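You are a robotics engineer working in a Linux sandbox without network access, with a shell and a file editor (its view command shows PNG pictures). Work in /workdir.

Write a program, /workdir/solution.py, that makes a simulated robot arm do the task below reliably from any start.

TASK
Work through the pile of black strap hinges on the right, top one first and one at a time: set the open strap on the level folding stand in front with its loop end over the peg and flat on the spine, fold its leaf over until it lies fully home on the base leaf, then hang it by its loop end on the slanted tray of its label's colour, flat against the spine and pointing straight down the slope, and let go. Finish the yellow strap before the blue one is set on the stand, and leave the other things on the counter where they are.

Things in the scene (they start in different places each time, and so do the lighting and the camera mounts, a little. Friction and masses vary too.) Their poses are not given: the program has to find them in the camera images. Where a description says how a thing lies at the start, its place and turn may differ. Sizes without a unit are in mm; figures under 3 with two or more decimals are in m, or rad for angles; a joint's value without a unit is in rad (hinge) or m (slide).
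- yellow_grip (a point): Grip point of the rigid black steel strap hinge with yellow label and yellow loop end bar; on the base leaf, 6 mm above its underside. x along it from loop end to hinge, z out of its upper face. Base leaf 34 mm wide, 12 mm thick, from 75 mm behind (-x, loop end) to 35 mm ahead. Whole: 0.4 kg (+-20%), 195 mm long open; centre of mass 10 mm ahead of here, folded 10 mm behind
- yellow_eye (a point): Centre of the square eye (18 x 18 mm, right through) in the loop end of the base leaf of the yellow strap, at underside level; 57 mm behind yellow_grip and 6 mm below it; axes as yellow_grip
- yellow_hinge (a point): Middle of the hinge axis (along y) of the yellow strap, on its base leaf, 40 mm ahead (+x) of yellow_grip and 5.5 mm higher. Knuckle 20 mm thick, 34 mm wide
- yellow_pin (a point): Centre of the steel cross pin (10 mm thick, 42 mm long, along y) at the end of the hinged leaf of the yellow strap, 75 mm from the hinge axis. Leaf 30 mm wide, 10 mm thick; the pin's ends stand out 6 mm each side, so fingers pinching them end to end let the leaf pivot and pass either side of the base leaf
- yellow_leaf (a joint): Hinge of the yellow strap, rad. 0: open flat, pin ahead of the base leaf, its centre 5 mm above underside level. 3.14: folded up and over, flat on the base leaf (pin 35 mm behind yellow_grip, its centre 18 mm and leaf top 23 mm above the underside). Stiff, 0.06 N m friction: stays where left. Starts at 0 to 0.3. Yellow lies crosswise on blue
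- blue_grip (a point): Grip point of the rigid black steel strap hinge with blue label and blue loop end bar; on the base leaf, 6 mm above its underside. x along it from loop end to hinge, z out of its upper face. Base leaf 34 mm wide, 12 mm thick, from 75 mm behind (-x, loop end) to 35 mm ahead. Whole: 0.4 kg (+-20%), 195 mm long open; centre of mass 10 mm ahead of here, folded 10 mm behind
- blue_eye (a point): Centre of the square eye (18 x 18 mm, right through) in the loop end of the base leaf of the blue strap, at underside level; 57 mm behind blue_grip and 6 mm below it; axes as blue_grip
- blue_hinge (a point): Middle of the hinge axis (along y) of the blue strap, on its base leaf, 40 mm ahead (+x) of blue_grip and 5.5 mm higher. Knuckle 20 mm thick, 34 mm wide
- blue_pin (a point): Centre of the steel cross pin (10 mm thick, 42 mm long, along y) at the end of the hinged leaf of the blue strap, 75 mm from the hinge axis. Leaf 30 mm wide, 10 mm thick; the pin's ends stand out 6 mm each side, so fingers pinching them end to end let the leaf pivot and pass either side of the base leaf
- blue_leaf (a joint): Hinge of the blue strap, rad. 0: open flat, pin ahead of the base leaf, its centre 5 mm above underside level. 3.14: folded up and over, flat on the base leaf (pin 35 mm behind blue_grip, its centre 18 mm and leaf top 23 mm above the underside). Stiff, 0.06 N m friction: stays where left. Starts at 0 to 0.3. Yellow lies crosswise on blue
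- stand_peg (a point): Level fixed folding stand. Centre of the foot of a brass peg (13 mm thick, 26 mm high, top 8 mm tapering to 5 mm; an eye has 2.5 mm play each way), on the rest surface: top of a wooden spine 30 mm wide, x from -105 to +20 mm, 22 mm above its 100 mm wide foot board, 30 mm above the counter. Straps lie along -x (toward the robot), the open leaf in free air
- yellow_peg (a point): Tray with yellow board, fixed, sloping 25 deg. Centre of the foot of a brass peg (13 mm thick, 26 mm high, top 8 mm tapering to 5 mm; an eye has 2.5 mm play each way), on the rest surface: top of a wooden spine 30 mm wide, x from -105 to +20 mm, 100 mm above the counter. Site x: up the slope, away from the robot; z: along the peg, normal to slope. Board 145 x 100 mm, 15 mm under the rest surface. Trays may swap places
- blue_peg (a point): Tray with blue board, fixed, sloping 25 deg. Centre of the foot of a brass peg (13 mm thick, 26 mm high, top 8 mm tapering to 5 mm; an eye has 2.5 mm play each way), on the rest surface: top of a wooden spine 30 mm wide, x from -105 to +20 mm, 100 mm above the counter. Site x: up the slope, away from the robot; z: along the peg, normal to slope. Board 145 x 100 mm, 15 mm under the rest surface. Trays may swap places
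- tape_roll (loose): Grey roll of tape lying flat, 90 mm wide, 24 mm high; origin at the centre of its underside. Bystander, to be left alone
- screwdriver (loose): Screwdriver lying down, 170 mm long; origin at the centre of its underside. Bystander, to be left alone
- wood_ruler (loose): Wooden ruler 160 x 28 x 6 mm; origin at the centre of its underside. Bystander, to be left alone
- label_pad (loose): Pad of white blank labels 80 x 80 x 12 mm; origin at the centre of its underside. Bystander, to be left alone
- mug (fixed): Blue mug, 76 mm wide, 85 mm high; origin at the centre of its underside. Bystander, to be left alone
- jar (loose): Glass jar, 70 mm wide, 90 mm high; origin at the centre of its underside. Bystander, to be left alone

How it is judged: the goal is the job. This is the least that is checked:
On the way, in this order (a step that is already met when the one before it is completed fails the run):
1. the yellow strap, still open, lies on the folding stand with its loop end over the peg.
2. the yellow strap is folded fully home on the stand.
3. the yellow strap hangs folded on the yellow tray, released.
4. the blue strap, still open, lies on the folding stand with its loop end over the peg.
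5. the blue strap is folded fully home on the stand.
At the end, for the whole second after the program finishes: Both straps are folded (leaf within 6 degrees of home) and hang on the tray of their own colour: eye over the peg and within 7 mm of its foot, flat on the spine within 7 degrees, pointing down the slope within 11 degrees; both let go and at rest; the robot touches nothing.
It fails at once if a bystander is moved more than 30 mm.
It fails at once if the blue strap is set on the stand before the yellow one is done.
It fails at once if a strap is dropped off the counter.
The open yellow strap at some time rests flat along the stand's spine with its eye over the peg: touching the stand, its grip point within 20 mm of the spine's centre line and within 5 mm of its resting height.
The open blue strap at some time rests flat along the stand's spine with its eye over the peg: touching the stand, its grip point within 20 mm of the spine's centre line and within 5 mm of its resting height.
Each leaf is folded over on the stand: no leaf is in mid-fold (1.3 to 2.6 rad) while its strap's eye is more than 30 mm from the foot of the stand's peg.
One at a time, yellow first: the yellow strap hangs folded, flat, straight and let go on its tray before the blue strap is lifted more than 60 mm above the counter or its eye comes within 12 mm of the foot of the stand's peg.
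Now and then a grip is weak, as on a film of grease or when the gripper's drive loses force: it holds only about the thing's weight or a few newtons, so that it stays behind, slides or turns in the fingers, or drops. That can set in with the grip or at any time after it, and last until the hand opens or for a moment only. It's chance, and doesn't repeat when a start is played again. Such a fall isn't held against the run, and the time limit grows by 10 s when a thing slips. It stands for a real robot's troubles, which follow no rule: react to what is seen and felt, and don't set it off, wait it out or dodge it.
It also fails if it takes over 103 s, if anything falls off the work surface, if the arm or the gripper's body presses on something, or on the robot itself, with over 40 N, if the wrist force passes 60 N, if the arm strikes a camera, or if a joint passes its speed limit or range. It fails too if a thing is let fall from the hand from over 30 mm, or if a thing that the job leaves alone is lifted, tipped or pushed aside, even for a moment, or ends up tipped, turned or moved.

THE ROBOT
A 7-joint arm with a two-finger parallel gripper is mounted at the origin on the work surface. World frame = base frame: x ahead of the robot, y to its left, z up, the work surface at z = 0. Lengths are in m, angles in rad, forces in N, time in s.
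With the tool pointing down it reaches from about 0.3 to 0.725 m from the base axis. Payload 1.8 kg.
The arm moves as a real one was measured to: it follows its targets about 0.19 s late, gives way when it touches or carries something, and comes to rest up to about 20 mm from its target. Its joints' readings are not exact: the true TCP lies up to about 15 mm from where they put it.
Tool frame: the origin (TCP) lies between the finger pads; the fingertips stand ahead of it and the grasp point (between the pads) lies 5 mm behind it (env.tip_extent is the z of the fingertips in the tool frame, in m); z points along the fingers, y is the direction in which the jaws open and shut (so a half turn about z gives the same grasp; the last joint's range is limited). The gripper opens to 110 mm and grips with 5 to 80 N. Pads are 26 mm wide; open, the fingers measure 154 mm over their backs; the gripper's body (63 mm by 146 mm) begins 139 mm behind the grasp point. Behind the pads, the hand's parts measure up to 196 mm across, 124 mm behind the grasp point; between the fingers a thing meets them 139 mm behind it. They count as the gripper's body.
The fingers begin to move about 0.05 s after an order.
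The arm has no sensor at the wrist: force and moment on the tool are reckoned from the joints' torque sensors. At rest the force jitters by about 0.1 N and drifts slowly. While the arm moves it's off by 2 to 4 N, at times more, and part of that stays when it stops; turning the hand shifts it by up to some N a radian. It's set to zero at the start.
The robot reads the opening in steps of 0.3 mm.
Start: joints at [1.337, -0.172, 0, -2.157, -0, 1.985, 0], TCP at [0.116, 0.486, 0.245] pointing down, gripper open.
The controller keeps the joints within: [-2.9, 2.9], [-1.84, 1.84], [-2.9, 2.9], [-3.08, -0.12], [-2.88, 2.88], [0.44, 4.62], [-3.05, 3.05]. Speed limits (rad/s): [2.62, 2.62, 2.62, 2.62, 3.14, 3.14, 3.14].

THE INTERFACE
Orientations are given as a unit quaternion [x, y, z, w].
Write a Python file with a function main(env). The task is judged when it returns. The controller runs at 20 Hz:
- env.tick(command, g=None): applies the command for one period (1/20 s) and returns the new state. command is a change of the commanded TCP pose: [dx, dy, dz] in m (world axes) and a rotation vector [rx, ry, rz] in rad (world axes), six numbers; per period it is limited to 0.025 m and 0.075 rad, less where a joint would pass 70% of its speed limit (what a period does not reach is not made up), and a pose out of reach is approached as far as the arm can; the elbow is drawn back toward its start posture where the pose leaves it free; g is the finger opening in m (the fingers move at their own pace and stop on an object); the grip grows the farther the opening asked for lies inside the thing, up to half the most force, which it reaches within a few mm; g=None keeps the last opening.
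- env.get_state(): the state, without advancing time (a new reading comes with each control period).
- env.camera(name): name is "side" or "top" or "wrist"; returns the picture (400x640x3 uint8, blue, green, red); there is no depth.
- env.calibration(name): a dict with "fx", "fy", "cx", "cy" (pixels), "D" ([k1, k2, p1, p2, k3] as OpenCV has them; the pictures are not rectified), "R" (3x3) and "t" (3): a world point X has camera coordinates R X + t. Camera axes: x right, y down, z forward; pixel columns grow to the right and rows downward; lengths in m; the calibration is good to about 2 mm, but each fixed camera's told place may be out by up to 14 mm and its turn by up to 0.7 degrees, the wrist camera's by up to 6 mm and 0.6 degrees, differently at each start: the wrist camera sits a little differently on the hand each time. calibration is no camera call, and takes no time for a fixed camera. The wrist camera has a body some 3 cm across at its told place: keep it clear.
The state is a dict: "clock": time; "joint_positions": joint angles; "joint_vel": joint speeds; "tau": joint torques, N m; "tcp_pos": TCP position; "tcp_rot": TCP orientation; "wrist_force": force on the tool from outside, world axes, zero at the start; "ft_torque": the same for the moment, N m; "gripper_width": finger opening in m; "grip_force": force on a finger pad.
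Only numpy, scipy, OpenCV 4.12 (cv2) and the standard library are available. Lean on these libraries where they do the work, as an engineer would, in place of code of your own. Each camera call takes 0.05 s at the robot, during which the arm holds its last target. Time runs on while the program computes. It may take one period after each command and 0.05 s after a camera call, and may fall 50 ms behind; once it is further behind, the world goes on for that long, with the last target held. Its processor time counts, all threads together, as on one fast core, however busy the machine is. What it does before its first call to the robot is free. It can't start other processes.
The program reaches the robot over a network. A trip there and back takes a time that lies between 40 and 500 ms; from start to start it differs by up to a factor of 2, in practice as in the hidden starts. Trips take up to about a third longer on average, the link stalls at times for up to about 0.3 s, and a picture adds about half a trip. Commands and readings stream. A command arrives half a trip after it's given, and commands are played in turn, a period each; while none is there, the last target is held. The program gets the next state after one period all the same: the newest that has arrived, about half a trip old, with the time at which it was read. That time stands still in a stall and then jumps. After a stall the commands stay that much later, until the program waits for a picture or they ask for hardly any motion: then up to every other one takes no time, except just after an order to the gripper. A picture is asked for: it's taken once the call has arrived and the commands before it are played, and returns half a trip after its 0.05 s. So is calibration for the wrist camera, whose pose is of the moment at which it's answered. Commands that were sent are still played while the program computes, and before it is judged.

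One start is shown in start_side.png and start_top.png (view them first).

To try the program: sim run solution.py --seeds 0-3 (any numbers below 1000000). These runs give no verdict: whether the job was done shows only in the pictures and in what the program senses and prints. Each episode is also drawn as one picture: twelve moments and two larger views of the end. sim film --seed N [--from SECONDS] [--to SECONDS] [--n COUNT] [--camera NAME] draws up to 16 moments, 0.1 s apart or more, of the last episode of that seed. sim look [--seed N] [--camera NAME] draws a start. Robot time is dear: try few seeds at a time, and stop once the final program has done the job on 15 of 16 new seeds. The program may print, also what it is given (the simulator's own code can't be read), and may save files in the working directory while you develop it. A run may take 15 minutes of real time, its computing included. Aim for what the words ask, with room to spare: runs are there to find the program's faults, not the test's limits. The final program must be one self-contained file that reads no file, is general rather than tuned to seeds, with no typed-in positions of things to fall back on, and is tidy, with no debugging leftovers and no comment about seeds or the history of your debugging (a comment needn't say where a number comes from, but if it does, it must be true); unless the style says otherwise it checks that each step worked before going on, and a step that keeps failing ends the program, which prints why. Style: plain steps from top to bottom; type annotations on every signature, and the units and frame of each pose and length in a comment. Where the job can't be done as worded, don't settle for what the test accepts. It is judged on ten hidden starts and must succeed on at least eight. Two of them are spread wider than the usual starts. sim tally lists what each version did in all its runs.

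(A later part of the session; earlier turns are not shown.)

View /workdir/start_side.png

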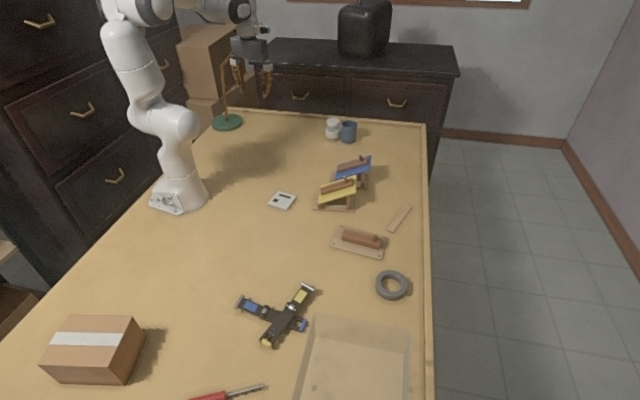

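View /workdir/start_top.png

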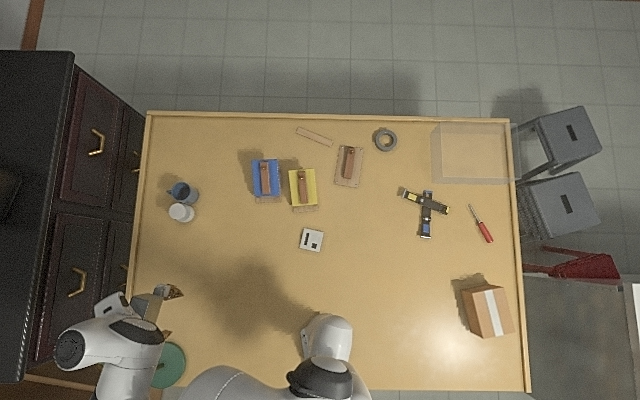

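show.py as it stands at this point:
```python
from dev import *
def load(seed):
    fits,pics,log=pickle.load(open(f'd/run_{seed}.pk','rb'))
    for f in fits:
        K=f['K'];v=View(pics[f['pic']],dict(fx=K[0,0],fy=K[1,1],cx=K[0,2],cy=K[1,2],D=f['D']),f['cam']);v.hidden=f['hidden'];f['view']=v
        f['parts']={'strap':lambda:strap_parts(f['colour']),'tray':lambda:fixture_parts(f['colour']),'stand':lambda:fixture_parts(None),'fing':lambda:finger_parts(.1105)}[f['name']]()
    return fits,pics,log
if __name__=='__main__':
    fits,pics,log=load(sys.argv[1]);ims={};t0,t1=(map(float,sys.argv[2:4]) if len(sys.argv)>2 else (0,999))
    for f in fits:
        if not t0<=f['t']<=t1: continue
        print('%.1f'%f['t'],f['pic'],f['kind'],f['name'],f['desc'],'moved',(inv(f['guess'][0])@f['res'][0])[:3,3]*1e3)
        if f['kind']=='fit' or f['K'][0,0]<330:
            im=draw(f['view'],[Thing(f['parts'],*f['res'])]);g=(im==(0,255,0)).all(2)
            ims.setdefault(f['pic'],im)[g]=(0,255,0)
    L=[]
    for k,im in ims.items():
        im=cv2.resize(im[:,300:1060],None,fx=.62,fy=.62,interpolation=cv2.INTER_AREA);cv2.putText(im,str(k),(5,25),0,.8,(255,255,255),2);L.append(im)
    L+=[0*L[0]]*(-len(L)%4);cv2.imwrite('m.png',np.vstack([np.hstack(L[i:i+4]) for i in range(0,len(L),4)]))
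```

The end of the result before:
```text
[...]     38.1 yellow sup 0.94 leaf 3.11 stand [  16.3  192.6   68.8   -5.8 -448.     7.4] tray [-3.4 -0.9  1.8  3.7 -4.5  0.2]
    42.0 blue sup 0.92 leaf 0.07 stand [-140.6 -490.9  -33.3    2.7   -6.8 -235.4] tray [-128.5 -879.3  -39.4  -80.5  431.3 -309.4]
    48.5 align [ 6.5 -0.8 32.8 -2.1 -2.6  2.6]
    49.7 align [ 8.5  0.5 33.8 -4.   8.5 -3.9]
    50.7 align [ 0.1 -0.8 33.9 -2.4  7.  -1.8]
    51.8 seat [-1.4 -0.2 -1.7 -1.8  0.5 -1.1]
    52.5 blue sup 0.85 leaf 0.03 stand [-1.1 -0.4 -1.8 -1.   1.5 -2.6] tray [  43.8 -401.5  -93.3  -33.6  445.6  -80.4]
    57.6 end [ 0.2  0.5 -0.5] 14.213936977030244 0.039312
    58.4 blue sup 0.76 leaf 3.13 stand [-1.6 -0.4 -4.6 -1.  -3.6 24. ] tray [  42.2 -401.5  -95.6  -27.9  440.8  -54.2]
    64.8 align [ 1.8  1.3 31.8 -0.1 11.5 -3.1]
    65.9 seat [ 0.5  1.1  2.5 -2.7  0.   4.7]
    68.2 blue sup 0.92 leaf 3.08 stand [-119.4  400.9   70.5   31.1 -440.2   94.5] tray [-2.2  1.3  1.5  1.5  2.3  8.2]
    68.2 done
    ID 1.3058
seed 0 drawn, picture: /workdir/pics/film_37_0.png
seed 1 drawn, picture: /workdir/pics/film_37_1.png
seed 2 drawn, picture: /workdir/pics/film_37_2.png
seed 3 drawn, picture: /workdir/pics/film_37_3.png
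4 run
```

```bash
cd /workdir; cat > lg.py <<'E'
from show import *
f,p,log=load(sys.argv[1])
for l in log[::int(sys.argv[4]) if len(sys.argv)>4 else 2]:
    if float(sys.argv[2])<l['clock']<float(sys.argv[3]): print('%.2f'%l['clock'],l['target'][:3,3]*1e3,(l['tcp_pos']-l['target'][:3,3])*1e3,'w %.1f %.1f F %.1f'%(l['opening']*1e3,l['gripper_width']*1e3,l['grip_force']),l['wrist_force'],l['trim'][:3]*1e3,'T'*l['touch'])
E
python3 lg.py 1 13.5 19;python3 lg.py 1 37 47; python3 show.py 1 13 57
```

View /workdir/m.png

```text
13.53 [ 579.4 -118.2   92.4] [-0.5 -4.7  1.3] w 20.0 31.7 F 40.0 [-4.6  1.2 -4.8] [ 1.2  0.  -0. ] 
13.63 [ 579.4 -118.2   92.4] [ 1.2 -1.2  1.2] w 20.0 31.7 F 40.0 [-5.5  0.6 -4.9] [ 1.1 -0.  -0.1] 
13.72 [ 579.4 -118.2   92.4] [ 1.8 -0.6  1. ] w 20.0 31.7 F 40.0 [-5.7  1.6 -5.2] [ 1.  -0.1 -0.1] 
13.83 [ 579.4 -118.2   92.4] [ 2.1 -0.6  1.1] w 20.0 31.7 F 40.0 [-4.9  1.2 -5.6] [ 0.8 -0.1 -0.2] 
13.93 [ 579.4 -118.2   92.4] [ 2.2 -0.4  1.2] w 20.0 31.7 F 40.0 [-5.7  1.4 -6.2] [ 0.5 -0.  -0.4] 
14.27 [ 586.8 -116.7   91. ] [-5.2  0.5  2.5] w 20.0 31.7 F 40.0 [-5.   1.3 -4.5] [ 0.3 -0.2 -0.5] 
14.38 [ 601.2 -113.7   88.4] [-19.5  -2.2   5.2] w 20.0 31.7 F 40.0 [-5.8  1.1 -4.6] [ 0.2 -0.3 -0.5] 
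14.47 [ 614.1 -111.    86. ] [-31.1  -5.    7.6] w 20.0 31.7 F 40.0 [-7.8  0.1 -4.7] [ 0.2 -0.3 -0.5] 
14.57 [ 621.5 -109.5   84.6] [-32.6  -5.4   8.8] w 20.0 31.7 F 40.0 [-5.6  0.4 -4.4] [ 0.2 -0.3 -0.5] 
14.68 [ 623.4 -109.1   84.2] [-25.6  -3.1   7.8] w 20.0 31.7 F 40.0 [-5.2  0.9 -4. ] [ 0.1 -0.3 -0.6] 
14.77 [ 623.4 -109.1   84.2] [-18.   -0.8   5.9] w 20.0 31.7 F 40.0 [-6.5  0.4 -4.8] [ 0.1 -0.4 -0.6] 
14.87 [ 623.4 -109.1   84.2] [-10.6   1.2   3.6] w 20.0 31.7 F 40.0 [-5.5  1.6 -5.1] [ 0.1 -0.4 -0.6] 
14.97 [ 623.4 -109.1   84.2] [-4.6  2.3  1.5] w 20.0 31.7 F 40.0 [-5.1 -0.1 -3.8] [ 0.2 -0.4 -0.7] 
15.07 [ 623.4 -109.1   84.2] [-0.4  2.2  0. ] w 20.0 31.7 F 40.0 [-5.  -0.  -4.6] [ 0.3 -0.5 -0.7] 
15.17 [ 623.4 -109.1   84.2] [ 1.5  1.7 -0.7] w 20.0 31.7 F 40.0 [-5.7 -0.7 -3.9] [ 0.3 -0.6 -0.7] 
15.26 [ 623.4 -109.1   84.2] [ 2.   1.1 -0.7] w 20.0 31.7 F 40.0 [-5.1  0.1 -5.2] [ 0.1 -0.8 -0.6] 
15.37 [ 623.4 -109.1   84.2] [ 2.1  0.6 -0.4] w 20.0 31.7 F 40.0 [-5.3  0.1 -4.1] [-0.1 -0.9 -0.5] 
15.47 [ 623.4 -109.1   84.2] [ 2.   0.1 -0.1] w 20.0 31.7 F 40.0 [-5.1 -0.4 -4.6] [-0.3 -0.9 -0.5] 
15.82 [ 621.7 -108.8   84.4] [ 3.2  0.1 -0.4] w 20.0 31.7 F 40.0 [-6.3  0.8 -5.2] [-0.5 -1.  -0.5] 
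15.93 [ 617.2 -107.8   84.8] [ 7.7 -0.9 -0.9] w 20.0 31.7 F 40.0 [-6.7  0.8 -5.2] [-0.6 -1.  -0.5] 
16.02 [ 616.9 -107.7   84.8] [ 7.6 -1.  -0.9] w 20.0 31.7 F 40.0 [-6.1  0.1 -4.1] [-0.7 -1.  -0.4] 
16.12 [ 616.9 -107.7   84.8] [ 5.  -0.8 -1. ] w 20.0 31.7 F 40.0 [-6.  -0.1 -4.5] [-0.8 -1.  -0.4] 
16.23 [ 616.9 -107.7   84.8] [ 4.5 -0.8 -0.7] w 20.0 31.7 F 40.0 [-5.4 -0.3 -4. ] [-0.7 -1.1 -0.4] 
16.32 [ 616.9 -107.7   84.8] [ 3.7 -0.8 -0.6] w 20.0 31.7 F 40.0 [-5.2  0.6 -4.1] [-1.  -1.  -0.3] 
16.43 [ 616.9 -107.7   84.8] [ 2.8 -0.9 -0.4] w 20.0 31.7 F 40.0 [-5.3 -0.8 -4. ] [-1.3 -1.  -0.3] 
16.52 [ 616.9 -107.7   84.8] [ 2.3 -1.1 -0.2] w 20.0 31.7 F 40.0 [-5.7  0.1 -3.9] [-1.6 -0.9 -0.2] 
16.62 [ 616.9 -107.7   84.8] [ 1.5 -1.2 -0.1] w 20.0 31.7 F 40.0 [-5.7  1.  -3.6] [-1.8 -0.7 -0.2] 
16.93 [ 613.3 -110.8   84.9] [ 3.7  1.9 -0. ] w 20.0 31.7 F 40.0 [-6.1  0.6 -3.8] [-1.9 -0.6 -0.2] 
17.06 [ 611.4 -112.5   84.9] [ 5.4  3.4 -0. ] w 20.0 31.7 F 40.0 [-5.8  0.7 -3.3] [-1.9 -0.5 -0.2] 
17.15 [ 611.4 -112.5   84.9] [ 4.2  2.  -0.3] w 20.0 31.7 F 40.0 [-5.5  2.4 -3.3] [-1.9 -0.4 -0.2] 
17.26 [ 611.4 -112.5   84.9] [ 1.9 -1.3 -0.3] w 20.0 31.7 F 40.0 [-6.2  0.  -3.9] [-1.8 -0.3 -0.2] 
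17.32 [ 611.4 -112.5   84.9] [ 1.6 -1.9 -0.1] w 20.0 31.7 F 40.0 [-5.2  0.2 -4.2] [-1.7  0.1 -0.2] 
17.46 [ 611.4 -112.5   84.9] [ 1.  -1.4  0. ] w 20.0 31.7 F 40.0 [-5.1  0.8 -3.8] [-1.8  0.3 -0.2] 
17.79 [ 611.4 -112.4   82.1] [0.2 0.1 2.8] w 20.0 31.7 F 40.0 [-5.3  2.  -4.1] [-1.8  0.3 -0.2] T
17.90 [ 611.4 -112.3   75.6] [0.  0.  9.3] w 20.0 31.7 F 40.0 [-5.3  1.8 -3.6] [-1.8  0.3 -0.2] T
18.01 [ 611.3 -112.2   67.7] [ 0.1 -0.1 16. ] w 20.0 31.7 F 40.0 [-5.7  1.5 -3.3] [-1.8  0.3 -0.2] T
18.11 [ 611.3 -112.1   60.2] [-0.4 -0.1 20. ] w 20.0 31.7 F 40.0 [-4.7 -0.  -3.1] [-1.8  0.3 -0.2] T
18.21 [ 611.3 -112.    54.2] [-1.1 -0.1 21. ] w 20.0 31.7 F 40.0 [-5.6 -0.9 -3.1] [-1.8  0.3 -0.2] T
18.30 [ 611.3 -112.    50.3] [-1.4 -0.  19.4] w 20.0 31.7 F 40.0 [-4.5  0.  -3.7] [-1.8  0.3 -0.2] T
18.39 [ 611.3 -112.    48.4] [-1.6  0.1 15.3] w 20.0 31.7 F 40.0 [-5.5  0.9 -3. ] [-1.8  0.3 -0.2] T
18.51 [ 611.3 -111.9   48. ] [-1.9  0.2  8.5] w 20.0 31.7 F 40.0 [-6.2  1.  -4.7] [-1.8  0.3 -0.2] T
18.60 [ 611.3 -111.9   48. ] [-1.9  0.2  4.1] w 20.0 31.7 F 40.0 [-5.   0.5 -4.8] [-1.8  0.3 -0.2] T
18.71 [ 611.3 -111.9   48. ] [-1.7  0.2  1.4] w 20.0 31.7 F 40.0 [-5.1  0.2 -2.3] [-1.8  0.3 -0.2] T
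18.80 [ 611.3 -111.9   48. ] [-1.   0.   1.4] w 20.0 31.7 F 40.0 [-4.5  0.2 -3.1] [-1.8  0.3 -0.2] T
18.91 [ 611.3 -111.9   48. ] [-0.7 -0.   1.5] w 62.0 31.7 F 40.0 [-5.1 -0.3 -2.9] [-1.8  0.3 -0.2] T
37.26 [ 476.4 -279.7   83.4] [-5.4  6.   4.1] w 54.0 90.1 F 0.0 [-3.7 -0.6 -0.7] [ 0.2 -0.  -0.3] 
37.35 [ 479.9 -288.6   69.4] [-8.7 14.9 18.1] w 54.0 85.2 F 0.0 [-3.4 -0.4 -0.2] [ 0.3 -0.1 -0.3] 
37.45 [ 483.6 -297.9   54.8] [-10.5  22.9  31.5] w 54.0 59.5 F 0.0 [-2.6  0.3  1.1] [ 0.3 -0.1 -0.2] 
37.55 [ 486.4 -304.9   43.8] [-10.2  24.8  37. ] w 54.0 54.6 F 0.0 [-3.8 -0.9 -0.4] [ 0.3 -0.1 -0.2] 
37.64 [ 487.8 -308.5   38.1] [-9.9 22.3 34.6] w 54.0 54.1 F 0.0 [-3.2  0.  -0.2] [ 0.3 -0.1 -0.2] 
37.76 [ 488.1 -309.4   36.7] [-8.6 15.6 23.7] w 54.0 54.1 F 0.0 [-3.8 -0.5 -0.5] [ 0.3 -0.1 -0.2] 
37.85 [ 488.1 -309.4   36.7] [-7.2 10.5 14.6] w 54.0 54.1 F 0.0 [-4.5  0.4 -1.4] [ 0.4 -0.1 -0.2] 
37.95 [ 488.1 -309.4   36.7] [-6.3  5.7  6.7] w 54.0 54.1 F 0.0 [-3.8  0.4 -0.3] [ 0.4 -0.1 -0.2] 
38.05 [ 488.1 -309.4   36.7] [-5.7  3.1  2.2] w 54.0 54.1 F 0.0 [-2.7 -0.  -0.8] [ 0.5 -0.2 -0.2] 
38.15 [ 488.1 -309.4   36.7] [-5.1  3.3  1.3] w 54.0 54.1 F 0.0 [-2.9  0.3  0.1] [ 1.  -0.4 -0.4] 
38.25 [ 488.1 -309.4   36.7] [-4.2  3.6  0.9] w 54.0 54.1 F 0.0 [-1.9 -0.3 -0.4] [ 1.5 -0.7 -0.5] 
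38.34 [ 488.1 -309.4   36.7] [-3.4  3.9  0.7] w 54.0 54.1 F 0.0 [-2.2 -1.6 -0.9] [ 1.9 -1.1 -0.6] 
38.46 [ 488.1 -309.4   36.7] [-1.7  3.4  1.3] w 54.0 54.1 F 0.0 [-2.7 -1.1 -0.3] [ 2.1 -1.4 -0.7] 
38.56 [ 488.1 -309.4   36.7] [-0.6  2.7  1.8] w 54.0 54.1 F 0.0 [-3.   0.2 -0.3] [ 2.2 -1.7 -0.8] 
38.64 [ 488.2 -309.4   32.2] [-0.2  2.3  6.4] w 54.0 54.1 F 0.0 [-2.3 -0.   0.1] [ 2.2 -1.7 -0.8] T
38.76 [ 488.2 -309.5   23.6] [ 0.   1.8 14.8] w 54.0 54.1 F 0.0 [-2.9  0.4  0.8] [ 2.2 -1.7 -0.8] T
38.86 [ 488.2 -309.5   16.2] [ 0.6  1.2 20.7] w 54.0 54.1 F 0.0 [-3.2 -0.2  0.8] [ 2.2 -1.7 -0.8] T
38.95 [ 488.2 -309.5   12.4] [ 1.4  1.1 19.1] w 54.0 54.1 F 0.0 [-2.5 -0.6  0.6] [ 2.2 -1.7 -0.8] T
39.05 [ 488.2 -309.5   11.7] [ 1.1  1.4 12. ] w 54.0 54.1 F 0.0 [-3.   0.  -0.5] [ 2.2 -1.7 -0.8] T
39.15 [ 488.2 -309.5   11.7] [0.7 1.2 5.6] w 54.0 54.1 F 6.7 [-4.6  2.8 11.5] [ 2.2 -1.7 -0.8] T
39.24 [ 488.2 -309.5   11.7] [1.2 0.9 6. ] w 54.0 54.1 F 2.4 [-5.5  1.8  5.7] [ 2.2 -1.7 -0.8] T
39.33 [ 488.2 -309.5   11.7] [1.2 1.  5.9] w 54.0 54.1 F 3.3 [-5.   1.4  6.4] [ 2.2 -1.7 -0.8] T
39.44 [ 488.2 -309.5   11.7] [1.2 1.  6.1] w 20.0 54.1 F 2.5 [-5.5  1.1  5. ] [ 2.2 -1.7 -0.8] T
39.52 [ 488.2 -309.5   11.7] [1.2 1.  6. ] w 20.0 54.1 F 2.7 [-5.1  1.2  5.3] [ 2.2 -1.7 -0.8] T
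39.65 [ 488.2 -309.5   11.7] [ 2.3 -0.4  6.4] w 20.0 42.3 F 0.5 [-2.7 -0.6  1.7] [ 2.2 -1.7 -0.8] T
39.75 [ 488.2 -309.5   11.7] [ 2.7 -1.   6.1] w 20.0 31.7 F 41.0 [-4.3  0.   5.6] [ 2.2 -1.7 -0.8] T
39.84 [ 488.2 -309.5   14. ] [ 2.7 -1.   3.9] w 20.0 31.7 F 41.0 [-4.1 -0.   4.6] [ 2.1 -1.7 -1.1] 
39.85 [ 488.2 -309.5   28.2] [  2.7  -1.  -10.4] w 20.0 31.7 F 41.0 [-4.1 -0.1  4.4] [ 1.9 -1.6 -1.4] 
40.04 [ 488.2 -309.5   48. ] [  2.7  -1.  -30.1] w 20.0 31.7 F 41.0 [-4.1 -0.2  4.4] [ 1.9 -1.6 -1.5] 
40.15 [ 488.2 -309.5   66.8] [  2.7  -1.1 -48.5] w 20.0 31.7 F 40.2 [-3.3 -0.1 -3.6] [ 1.9 -1.6 -1.6] 
40.25 [ 492.5 -300.4   80.9] [ -2.5  -9.4 -59. ] w 20.0 31.7 F 40.0 [-4.5  0.4 -5.5] [ 1.9 -1.6 -1.6] 
40.35 [ 502.3 -279.5   89. ] [-11.1 -30.4 -57.6] w 20.0 31.7 F 40.0 [-4.   0.6 -4.1] [ 1.9 -1.6 -1.6] 
40.45 [ 515.3 -251.8   91.9] [-21.9 -58.9 -46.7] w 20.0 31.7 F 40.0 [-2.9 -1.4 -3.6] [ 1.9 -1.6 -1.6] 
40.55 [ 529.4 -221.6   93. ] [-32.8 -85.9 -32. ] w 20.0 31.7 F 40.0 [-3.4 -3.7 -3.3] [ 1.9 -1.6 -1.6] 
40.64 [ 543.2 -192.2   94. ] [ -40.5 -103.7  -19.7] w 20.0 31.7 F 40.0 [-3.5 -0.7 -1.6] [ 1.8 -1.6 -1.5] 
40.75 [ 555.4 -166.1   94.9] [ -42.8 -108.6   -8.7] w 20.0 31.7 F 40.0 [-4.3 -2.2 -3.1] [ 1.8 -1.6 -1.5] 
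40.83 [ 565.3 -145.1   95.6] [ -43.2 -109.    -3.5] w 20.0 31.7 F 40.0 [-5.2 -1.2 -2.7] [ 1.8 -1.6 -1.5] 
40.95 [ 572.4 -129.9   96.1] [-35.  -91.4  -1. ] w 20.0 31.7 F 40.0 [-3.6 -2.3 -2.2] [ 1.8 -1.6 -1.5] 
41.03 [ 576.8 -120.6   96.4] [-29.3 -76.1  -0.9] w 20.0 31.7 F 40.0 [-3.5  0.8 -4.4] [ 1.8 -1.6 -1.5] 
41.15 [ 578.8 -116.3   96.6] [-19.2 -48.6  -0.6] w 20.0 31.7 F 40.0 [-4.2  0.6 -4.1] [ 1.8 -1.5 -1.5] 
41.26 [ 579.3 -115.3   96.6] [-10.5 -26.4   0.1] w 20.0 31.7 F 40.0 [-5.3  1.9 -2.4] [ 1.8 -1.5 -1.5] 
41.34 [ 579.3 -115.3   96.6] [ -5.2 -13.8   0.5] w 20.0 31.7 F 40.0 [-4.8  1.7 -3.8] [ 1.8 -1.5 -1.5] 
41.45 [ 579.3 -115.3   96.6] [-0.3 -3.9  0.9] w 20.0 31.7 F 40.0 [-6.1  1.7 -2.6] [ 1.8 -1.5 -1.6] 
41.46 [ 579.3 -115.3   96.6] [-0.1 -3.4  0.9] w 20.0 31.7 F 40.0 [-6.2  1.5 -2.3] [ 1.8 -1.5 -1.6] 
41.64 [ 579.3 -115.3   96.6] [ 3.1 -0.4  0.9] w 20.0 31.7 F 40.0 [-5.7  0.4 -3.6] [ 1.7 -1.4 -1.6] 
42.08 [ 581.4 -115.1   96. ] [ 1.7 -0.7  1.2] w 20.0 31.7 F 40.0 [-5.5  0.4 -3. ] [ 1.4 -1.4 -1.7] 
42.18 [ 593.5 -113.8   92.9] [-10.5  -2.    4.3] w 20.0 31.7 F 40.0 [-5.7  0.1 -2.8] [ 1.1 -1.4 -1.7] 
42.27 [ 607.7 -112.2   89.2] [-24.5  -3.6   8. ] w 20.0 31.7 F 40.0 [-6.8  0.4 -3. ] [ 1.  -1.3 -1.7] 
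42.38 [ 617.9 -111.1   86.5] [-30.   -4.6  10.5] w 20.0 31.7 F 40.0 [-5.6  0.4 -2.4] [ 1.  -1.3 -1.7] 
42.48 [ 621.9 -110.6   85.5] [-25.   -2.6  10.1] w 20.0 31.7 F 40.0 [-5.9  1.6 -4.1] [ 0.9 -1.3 -1.8] 
42.58 [ 622.3 -110.6   85.4] [-17.2   0.1   7.6] w 20.0 31.7 F 40.0 [-6.4  1.  -3. ] [ 0.9 -1.4 -1.8] 
42.67 [ 622.3 -110.6   85.4] [-10.7   1.4   5. ] w 20.0 31.7 F 40.0 [-5.2  0.9 -4.8] [ 0.8 -1.4 -1.8] 
42.79 [ 622.3 -110.6   85.4] [-4.6  0.6  2.2] w 20.0 31.7 F 40.0 [-5.2 -2.1 -4.8] [ 0.9 -1.4 -1.8] 
42.89 [ 622.3 -110.6   85.4] [-0.7 -0.   0.6] w 20.0 31.7 F 40.0 [-6.4  0.  -4.4] [ 1.  -1.5 -1.9] 
42.99 [ 622.3 -110.6   85.4] [ 1.8 -0.5 -0.3] w 20.0 31.7 F 40.0 [-5.6  0.4 -3.3] [ 1.  -1.4 -1.9] 
43.08 [ 622.3 -110.6   85.4] [ 2.8 -0.7 -0.5] w 20.0 31.7 F 40.0 [-6.1  0.2 -3.6] [ 0.8 -1.4 -1.9] 
43.18 [ 622.3 -110.6   85.4] [ 3.2 -0.7 -0.2] w 20.0 31.7 F 40.0 [-5.9  1.3 -3.2] [ 0.5 -1.3 -1.8] 
43.28 [ 622.3 -110.6   85.4] [ 3.2 -0.7  0.1] w 20.0 31.7 F 40.0 [-6.7  1.2 -3.5] [ 0.1 -1.2 -1.8] 
43.36 [ 622.3 -110.6   85.4] [ 3.1 -0.7  0.1] w 20.0 31.7 F 40.0 [-6.3  1.  -3.8] [-0.2 -1.2 -1.8] 
43.49 [ 622.3 -110.6   85.4] [ 2.7 -0.6  0. ] w 20.0 31.7 F 40.0 [-5.   1.1 -3.8] [-0.5 -1.1 -1.8] 
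43.58 [ 622.3 -110.6   85.4] [ 2.5 -0.6 -0.1] w 20.0 31.7 F 40.0 [-4.8  1.  -4.4] [-0.8 -1.  -1.8] 
43.69 [ 622.3 -110.6   85.4] [ 2.2 -0.5 -0.1] w 20.0 31.7 F 40.0 [-4.8  0.4 -4.7] [-1.1 -1.  -1.8] 
43.78 [ 622.3 -110.6   85.4] [ 2.1 -0.6 -0.2] w 20.0 31.7 F 40.0 [-4.6  0.6 -4.7] [-1.3 -0.9 -1.8] 
43.88 [ 622.3 -110.6   85.4] [ 1.9 -0.7 -0.2] w 20.0 31.7 F 40.0 [-4.5  0.2 -4.2] [-1.5 -0.8 -1.8] 
43.98 [ 622.3 -110.6   85.4] [ 1.8 -0.8 -0.2] w 20.0 31.7 F 40.0 [-4.9  0.1 -3.6] [-1.8 -0.8 -1.8] 
44.33 [ 622.2 -110.6   82.6] [ 1.7 -1.2  2.6] w 20.0 31.7 F 40.0 [-4.9  0.2 -4. ] [-1.8 -0.8 -1.8] T
44.42 [ 622.1 -110.6   76. ] [ 1.9 -1.2  9.1] w 20.0 31.7 F 40.0 [-5.1  0.4 -3.8] [-1.8 -0.8 -1.8] T
44.51 [ 621.9 -110.6   68.1] [ 1.5 -1.2 16.3] w 20.0 31.7 F 40.0 [-4.6  0.3 -4.1] [-1.8 -0.8 -1.8] T
44.62 [ 621.7 -110.6   60.6] [ 0.3 -1.1 19.9] w 20.0 31.7 F 40.0 [-4.7 -0.1 -4.7] [-1.8 -0.8 -1.8] T
44.71 [ 621.5 -110.6   54.8] [-0.4 -1.  21.6] w 20.0 31.7 F 40.0 [-5.5  0.3 -3.7] [-1.8 -0.8 -1.8] T
44.81 [ 621.4 -110.6   51.1] [-0.2 -1.1 21.1] w 20.0 31.7 F 40.0 [-6.   0.8  1.1] [-1.8 -0.8 -1.8] T
44.92 [ 621.4 -110.6   49.4] [ 0.1 -1.2 20.3] w 20.0 31.7 F 40.0 [-7.4 -0.5  3.7] [-1.8 -0.8 -1.8] T
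45.01 [ 621.4 -110.6   49.1] [ 0.1 -1.2 19.1] w 20.0 31.7 F 40.0 [-7.   0.4  4.1] [-1.8 -0.8 -1.8] T
45.12 [ 621.4 -110.6   49.1] [ 0.1 -1.2 17.5] w 20.0 31.7 F 40.0 [-8.   0.7  3.9] [-1.8 -0.8 -1.8] T
45.23 [ 621.4 -110.6   49.1] [ 0.1 -1.2 16.3] w 20.0 31.7 F 40.0 [-7.9  1.   4.8] [-1.8 -0.8 -1.8] T
45.33 [ 621.4 -110.6   49.1] [ 0.2 -1.2 15.4] w 20.0 31.7 F 40.0 [-6.9  1.4  4.9] [-1.8 -0.8 -1.8] T
45.41 [ 621.4 -110.6   51.2] [ 0.2 -1.1 12.5] w 20.0 31.7 F 40.0 [-5.9  1.6  4.7] [-1.8 -0.7 -2.1] 
45.52 [ 621.4 -110.6   63.2] [ 0.2 -1.1  0.1] w 20.0 31.7 F 40.0 [-6.6  1.6  4.2] [-1.8 -0.6 -2.5] 
45.62 [ 621.4 -110.6   76.2] [  0.3  -1.1 -12.7] w 20.0 31.7 F 40.0 [-7.3  1.2  2.8] [-1.8 -0.6 -2.6] 
45.72 [ 621.4 -110.6   84.1] [  0.2  -1.  -17.9] w 20.0 31.7 F 40.0 [-5.2 -1.3 -3.5] [-1.8 -0.6 -2.7] 
45.80 [ 621.4 -110.6   86.1] [  0.6  -1.  -17.5] w 20.0 31.7 F 40.0 [-4.9 -0.3 -4.5] [-1.8 -0.6 -2.7] 
45.92 [ 621.4 -110.6   86.1] [  1.1  -1.  -14. ] w 20.0 31.7 F 40.0 [-6.6  1.1 -3.3] [-1.8 -0.6 -2.9] 
46.02 [ 621.4 -110.6   86.1] [ 1.4 -1.  -9.8] w 20.0 31.7 F 40.0 [-6.8  0.1 -5. ] [-1.9 -0.5 -2.9] 
46.10 [ 621.4 -110.6   86.1] [ 1.6 -1.  -6.6] w 20.0 31.7 F 40.0 [-6.7  2.1 -4.8] [-1.9 -0.5 -2.7] 
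46.21 [ 621.4 -110.6   86.1] [ 2.7 -1.2 -2.6] w 20.0 31.7 F 40.0 [-5.4 -0.8 -3.7] [-2.  -0.4 -2.5] 
46.31 [ 621.4 -110.6   86.1] [ 3.1 -1.3 -0.5] w 20.0 31.7 F 40.0 [-6.1  0.7 -2.3] [-2.2 -0.3 -2.4] 
46.40 [ 621.4 -110.6   86.1] [ 1.9 -1.1  0.1] w 20.0 31.7 F 40.0 [-5.3  0.1 -2.7] [-2.4 -0.2 -2.3] 
46.73 [ 621.4 -110.6   88.4] [ 0.2 -0.9 -2.4] w 62.0 31.7 F 40.0 [-5.1 -0.2 -3.5] [-2.5 -0.2 -2.3] 
46.83 [ 621.4 -110.6  103.5] [  0.2  -0.9 -17.6] w 62.0 31.7 F 40.0 [-4.9 -0.2 -3.5] [-2.5 -0.1 -2.3] 
46.95 [ 621.4 -110.6  126.2] [  0.   -0.8 -39.8] w 62.0 48.3 F 0.0 [-5.3 -0.1 -1.1] [-2.5 -0.1 -2.3] 
14.2 6 fit strap [ 588.7 -115.8   82.9] [-173.9    2.6   -0.5] leaf 0.17 sup 0.90 moved [ 2.5 -0.2  0.4]
14.2 6 search stand [ 692.  -102.    33.1] [6.  0.  0.1] leaf 0.00 sup 0.13 moved [17.   4.2  0. ]
14.2 6 fit stand [ 686.7 -102.2   33.1] [6.  0.  0.1] leaf 0.00 sup 0.25 moved [-5.3  0.3  0. ]
15.8 7 fit strap [ 631.1 -107.9   72.5] [-173.8    0.1   -0.2] leaf 0.17 sup 0.88 moved [ 0.6 -0.  -0.5]
15.8 7 fit stand [ 679.5 -100.8   33.3] [6.1 0.  0.1] leaf 0.00 sup 0.19 moved [-7.   2.1  0.1]
16.9 8 fit strap [ 623.3 -108.2   73.3] [-173.9   -0.4   -0. ] leaf 0.17 sup 0.86 moved [-0.1 -0.   0. ]
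16.9 8 fit stand [ 674.2 -105.5   33.4] [6.  0.1 0.1] leaf 0.00 sup 0.73 moved [-5.8 -4.1  0.1]
17.7 9 fit strap [ 617.8 -111.9   73.3] [-174.1   -0.1    0. ] leaf 0.17 sup 0.86 moved [ 0.2  0.  -0.2]
17.7 9 fit stand [ 673.8 -105.1   33.2] [6.1 0.1 0.1] leaf 0.00 sup 0.80 moved [-0.3  0.5 -0.1]
19.5 10 search strap [ 617.2 -111.1   39.3] [-173.9   -0.1   -0.1] leaf 0.17 sup 0.42 moved [0. 0. 0.]
19.5 10 fit strap [ 617.3 -110.9   36.4] [-174.     0.6    0.2] leaf 0.05 sup 0.87 moved [-0.2 -0.2 -2.9]
25.0 11 search strap [ 617.3 -108.9   36.4] [-174.     0.6    0.2] leaf 3.14 sup 0.46 moved [-0.2 -2.   0. ]
25.0 11 fit strap [ 618.5 -108.9   35.9] [-174.7    0.4    0.4] leaf 3.11 sup 0.79 moved [-1.3  0.1 -0.5]
29.7 12 fit strap [391.6 314.6 108.1] [178.3  26.    1.5] leaf 3.11 sup 0.85 moved [ 0.  -0.1  0.4]
29.7 12 search tray [489.9 318.8  99.5] [ -2.  -25.5  -0.6] leaf 0.00 sup 0.27 moved [-1.6  7.4  0.8]
29.7 12 fit tray [489.1 318.7 100.8] [ -1.7 -25.4  -0.7] leaf 0.00 sup 0.70 moved [-0.2 -0.2  1.5]
30.9 13 fit strap [420.5 323.2 112.8] [178.4  25.2   0.5] leaf 3.11 sup 0.83 moved [ 0.1 -0.  -0.1]
30.9 13 fit tray [486.8 319.3 100.3] [ -1.4 -25.4  -0.9] leaf 0.00 sup 0.68 moved [-2.2  0.5  0.6]
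33.7 14 search strap [428.8 320.6  81.3] [178.6  25.4   0.9] leaf 3.11 sup 0.29 moved [3.6 0.1 1.7]
33.7 14 fit strap [430.6 320.2  78.7] [178.8  25.6   0.7] leaf 3.12 sup 0.88 moved [-0.5  0.3 -3.2]
37.1 15 search strap [ 496.6 -301.2    6. ] [-145.    0.    0.] leaf 0.15 sup 0.57 moved [ 3.9 33.1  0. ]
37.1 15 fit strap [ 496.6 -304.2    2.7] [-147.2   -0.1    0.3] leaf 0.06 sup 0.93 moved [ 1.7  2.5 -3.3]
42.0 16 fit strap [ 592.2 -114.6   85.4] [-173.7    0.7    0. ] leaf 0.05 sup 0.88 moved [-0.8 -0.2  3.3]
42.0 16 search stand [ 693.3 -102.1   33.2] [6.1 0.1 0.1] leaf 0.00 sup 0.12 moved [19.7  0.9  0. ]
42.0 16 fit stand [ 687.8 -103.2   33.3] [6.1 0.1 0.1] leaf 0.00 sup 0.21 moved [-5.6 -0.5  0.1]
44.2 17 fit strap [ 631.8 -110.6   72.6] [-173.8    0.6   -0. ] leaf 0.05 sup 0.87 moved [ 1.1  0.  -0.6]
44.2 17 fit stand [ 685.7 -103.3   33.4] [6.1 0.1 0.1] leaf 0.00 sup 0.18 moved [-2.   0.1  0.1]
46.7 18 fit strap [ 628.9 -110.2   77.7] [-174.2    1.9   -0.1] leaf 0.06 sup 0.48 moved [ 0.5 -0.2  4.3]
48.1 19 search strap [ 607.1 -117.    12. ] [-172.5    0.     0. ] leaf 0.06 sup 0.50 moved [-14.6  -5.5   0. ]
49.5 20 search strap [ 597.1 -115.    12. ] [-172.5    0.     0. ] leaf 0.06 sup 0.57 moved [ 9.7 -3.3  0. ]
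49.5 20 fit strap [ 611.5 -112.5   33.2] [-172.     7.2    1.1] leaf 0.15 sup 0.85 moved [-14.6  -0.7  21.2]
53.7 21 fit strap [ 591.9 -112.4   84.2] [-173.6   -1.5   -0. ] leaf 0.14 sup 0.85 moved [-4.3 -0.2  2.1]
53.7 21 search stand [ 691.8 -102.1   33.2] [6.1 0.1 0.1] leaf 0.00 sup 0.11 moved [18.2  1.1  0. ]
53.7 21 fit stand [ 686.  -103.    33.3] [6.1 0.1 0.1] leaf 0.00 sup 0.20 moved [-5.8 -0.3  0.1]
55.0 22 fit strap [ 629.  -110.4   74. ] [-173.8   -0.4    0.2] leaf 0.13 sup 0.89 moved [ 0.4  0.  -0.1]
55.0 22 fit stand [ 674.7 -104.7   33.5] [6.1 0.1 0.1] leaf 0.00 sup 0.77 moved [-11.4  -0.5   0.1]
56.2 23 fit strap [ 618.  -110.9   74.2] [-174.    -1.    -0.1] leaf 0.11 sup 0.81 moved [-0.5  0.   0.2]
56.2 23 fit stand [ 674.3 -104.7   33.5] [6.2 0.1 0.2] leaf 0.00 sup 0.72 moved [-0.4  0.1  0. ]
```

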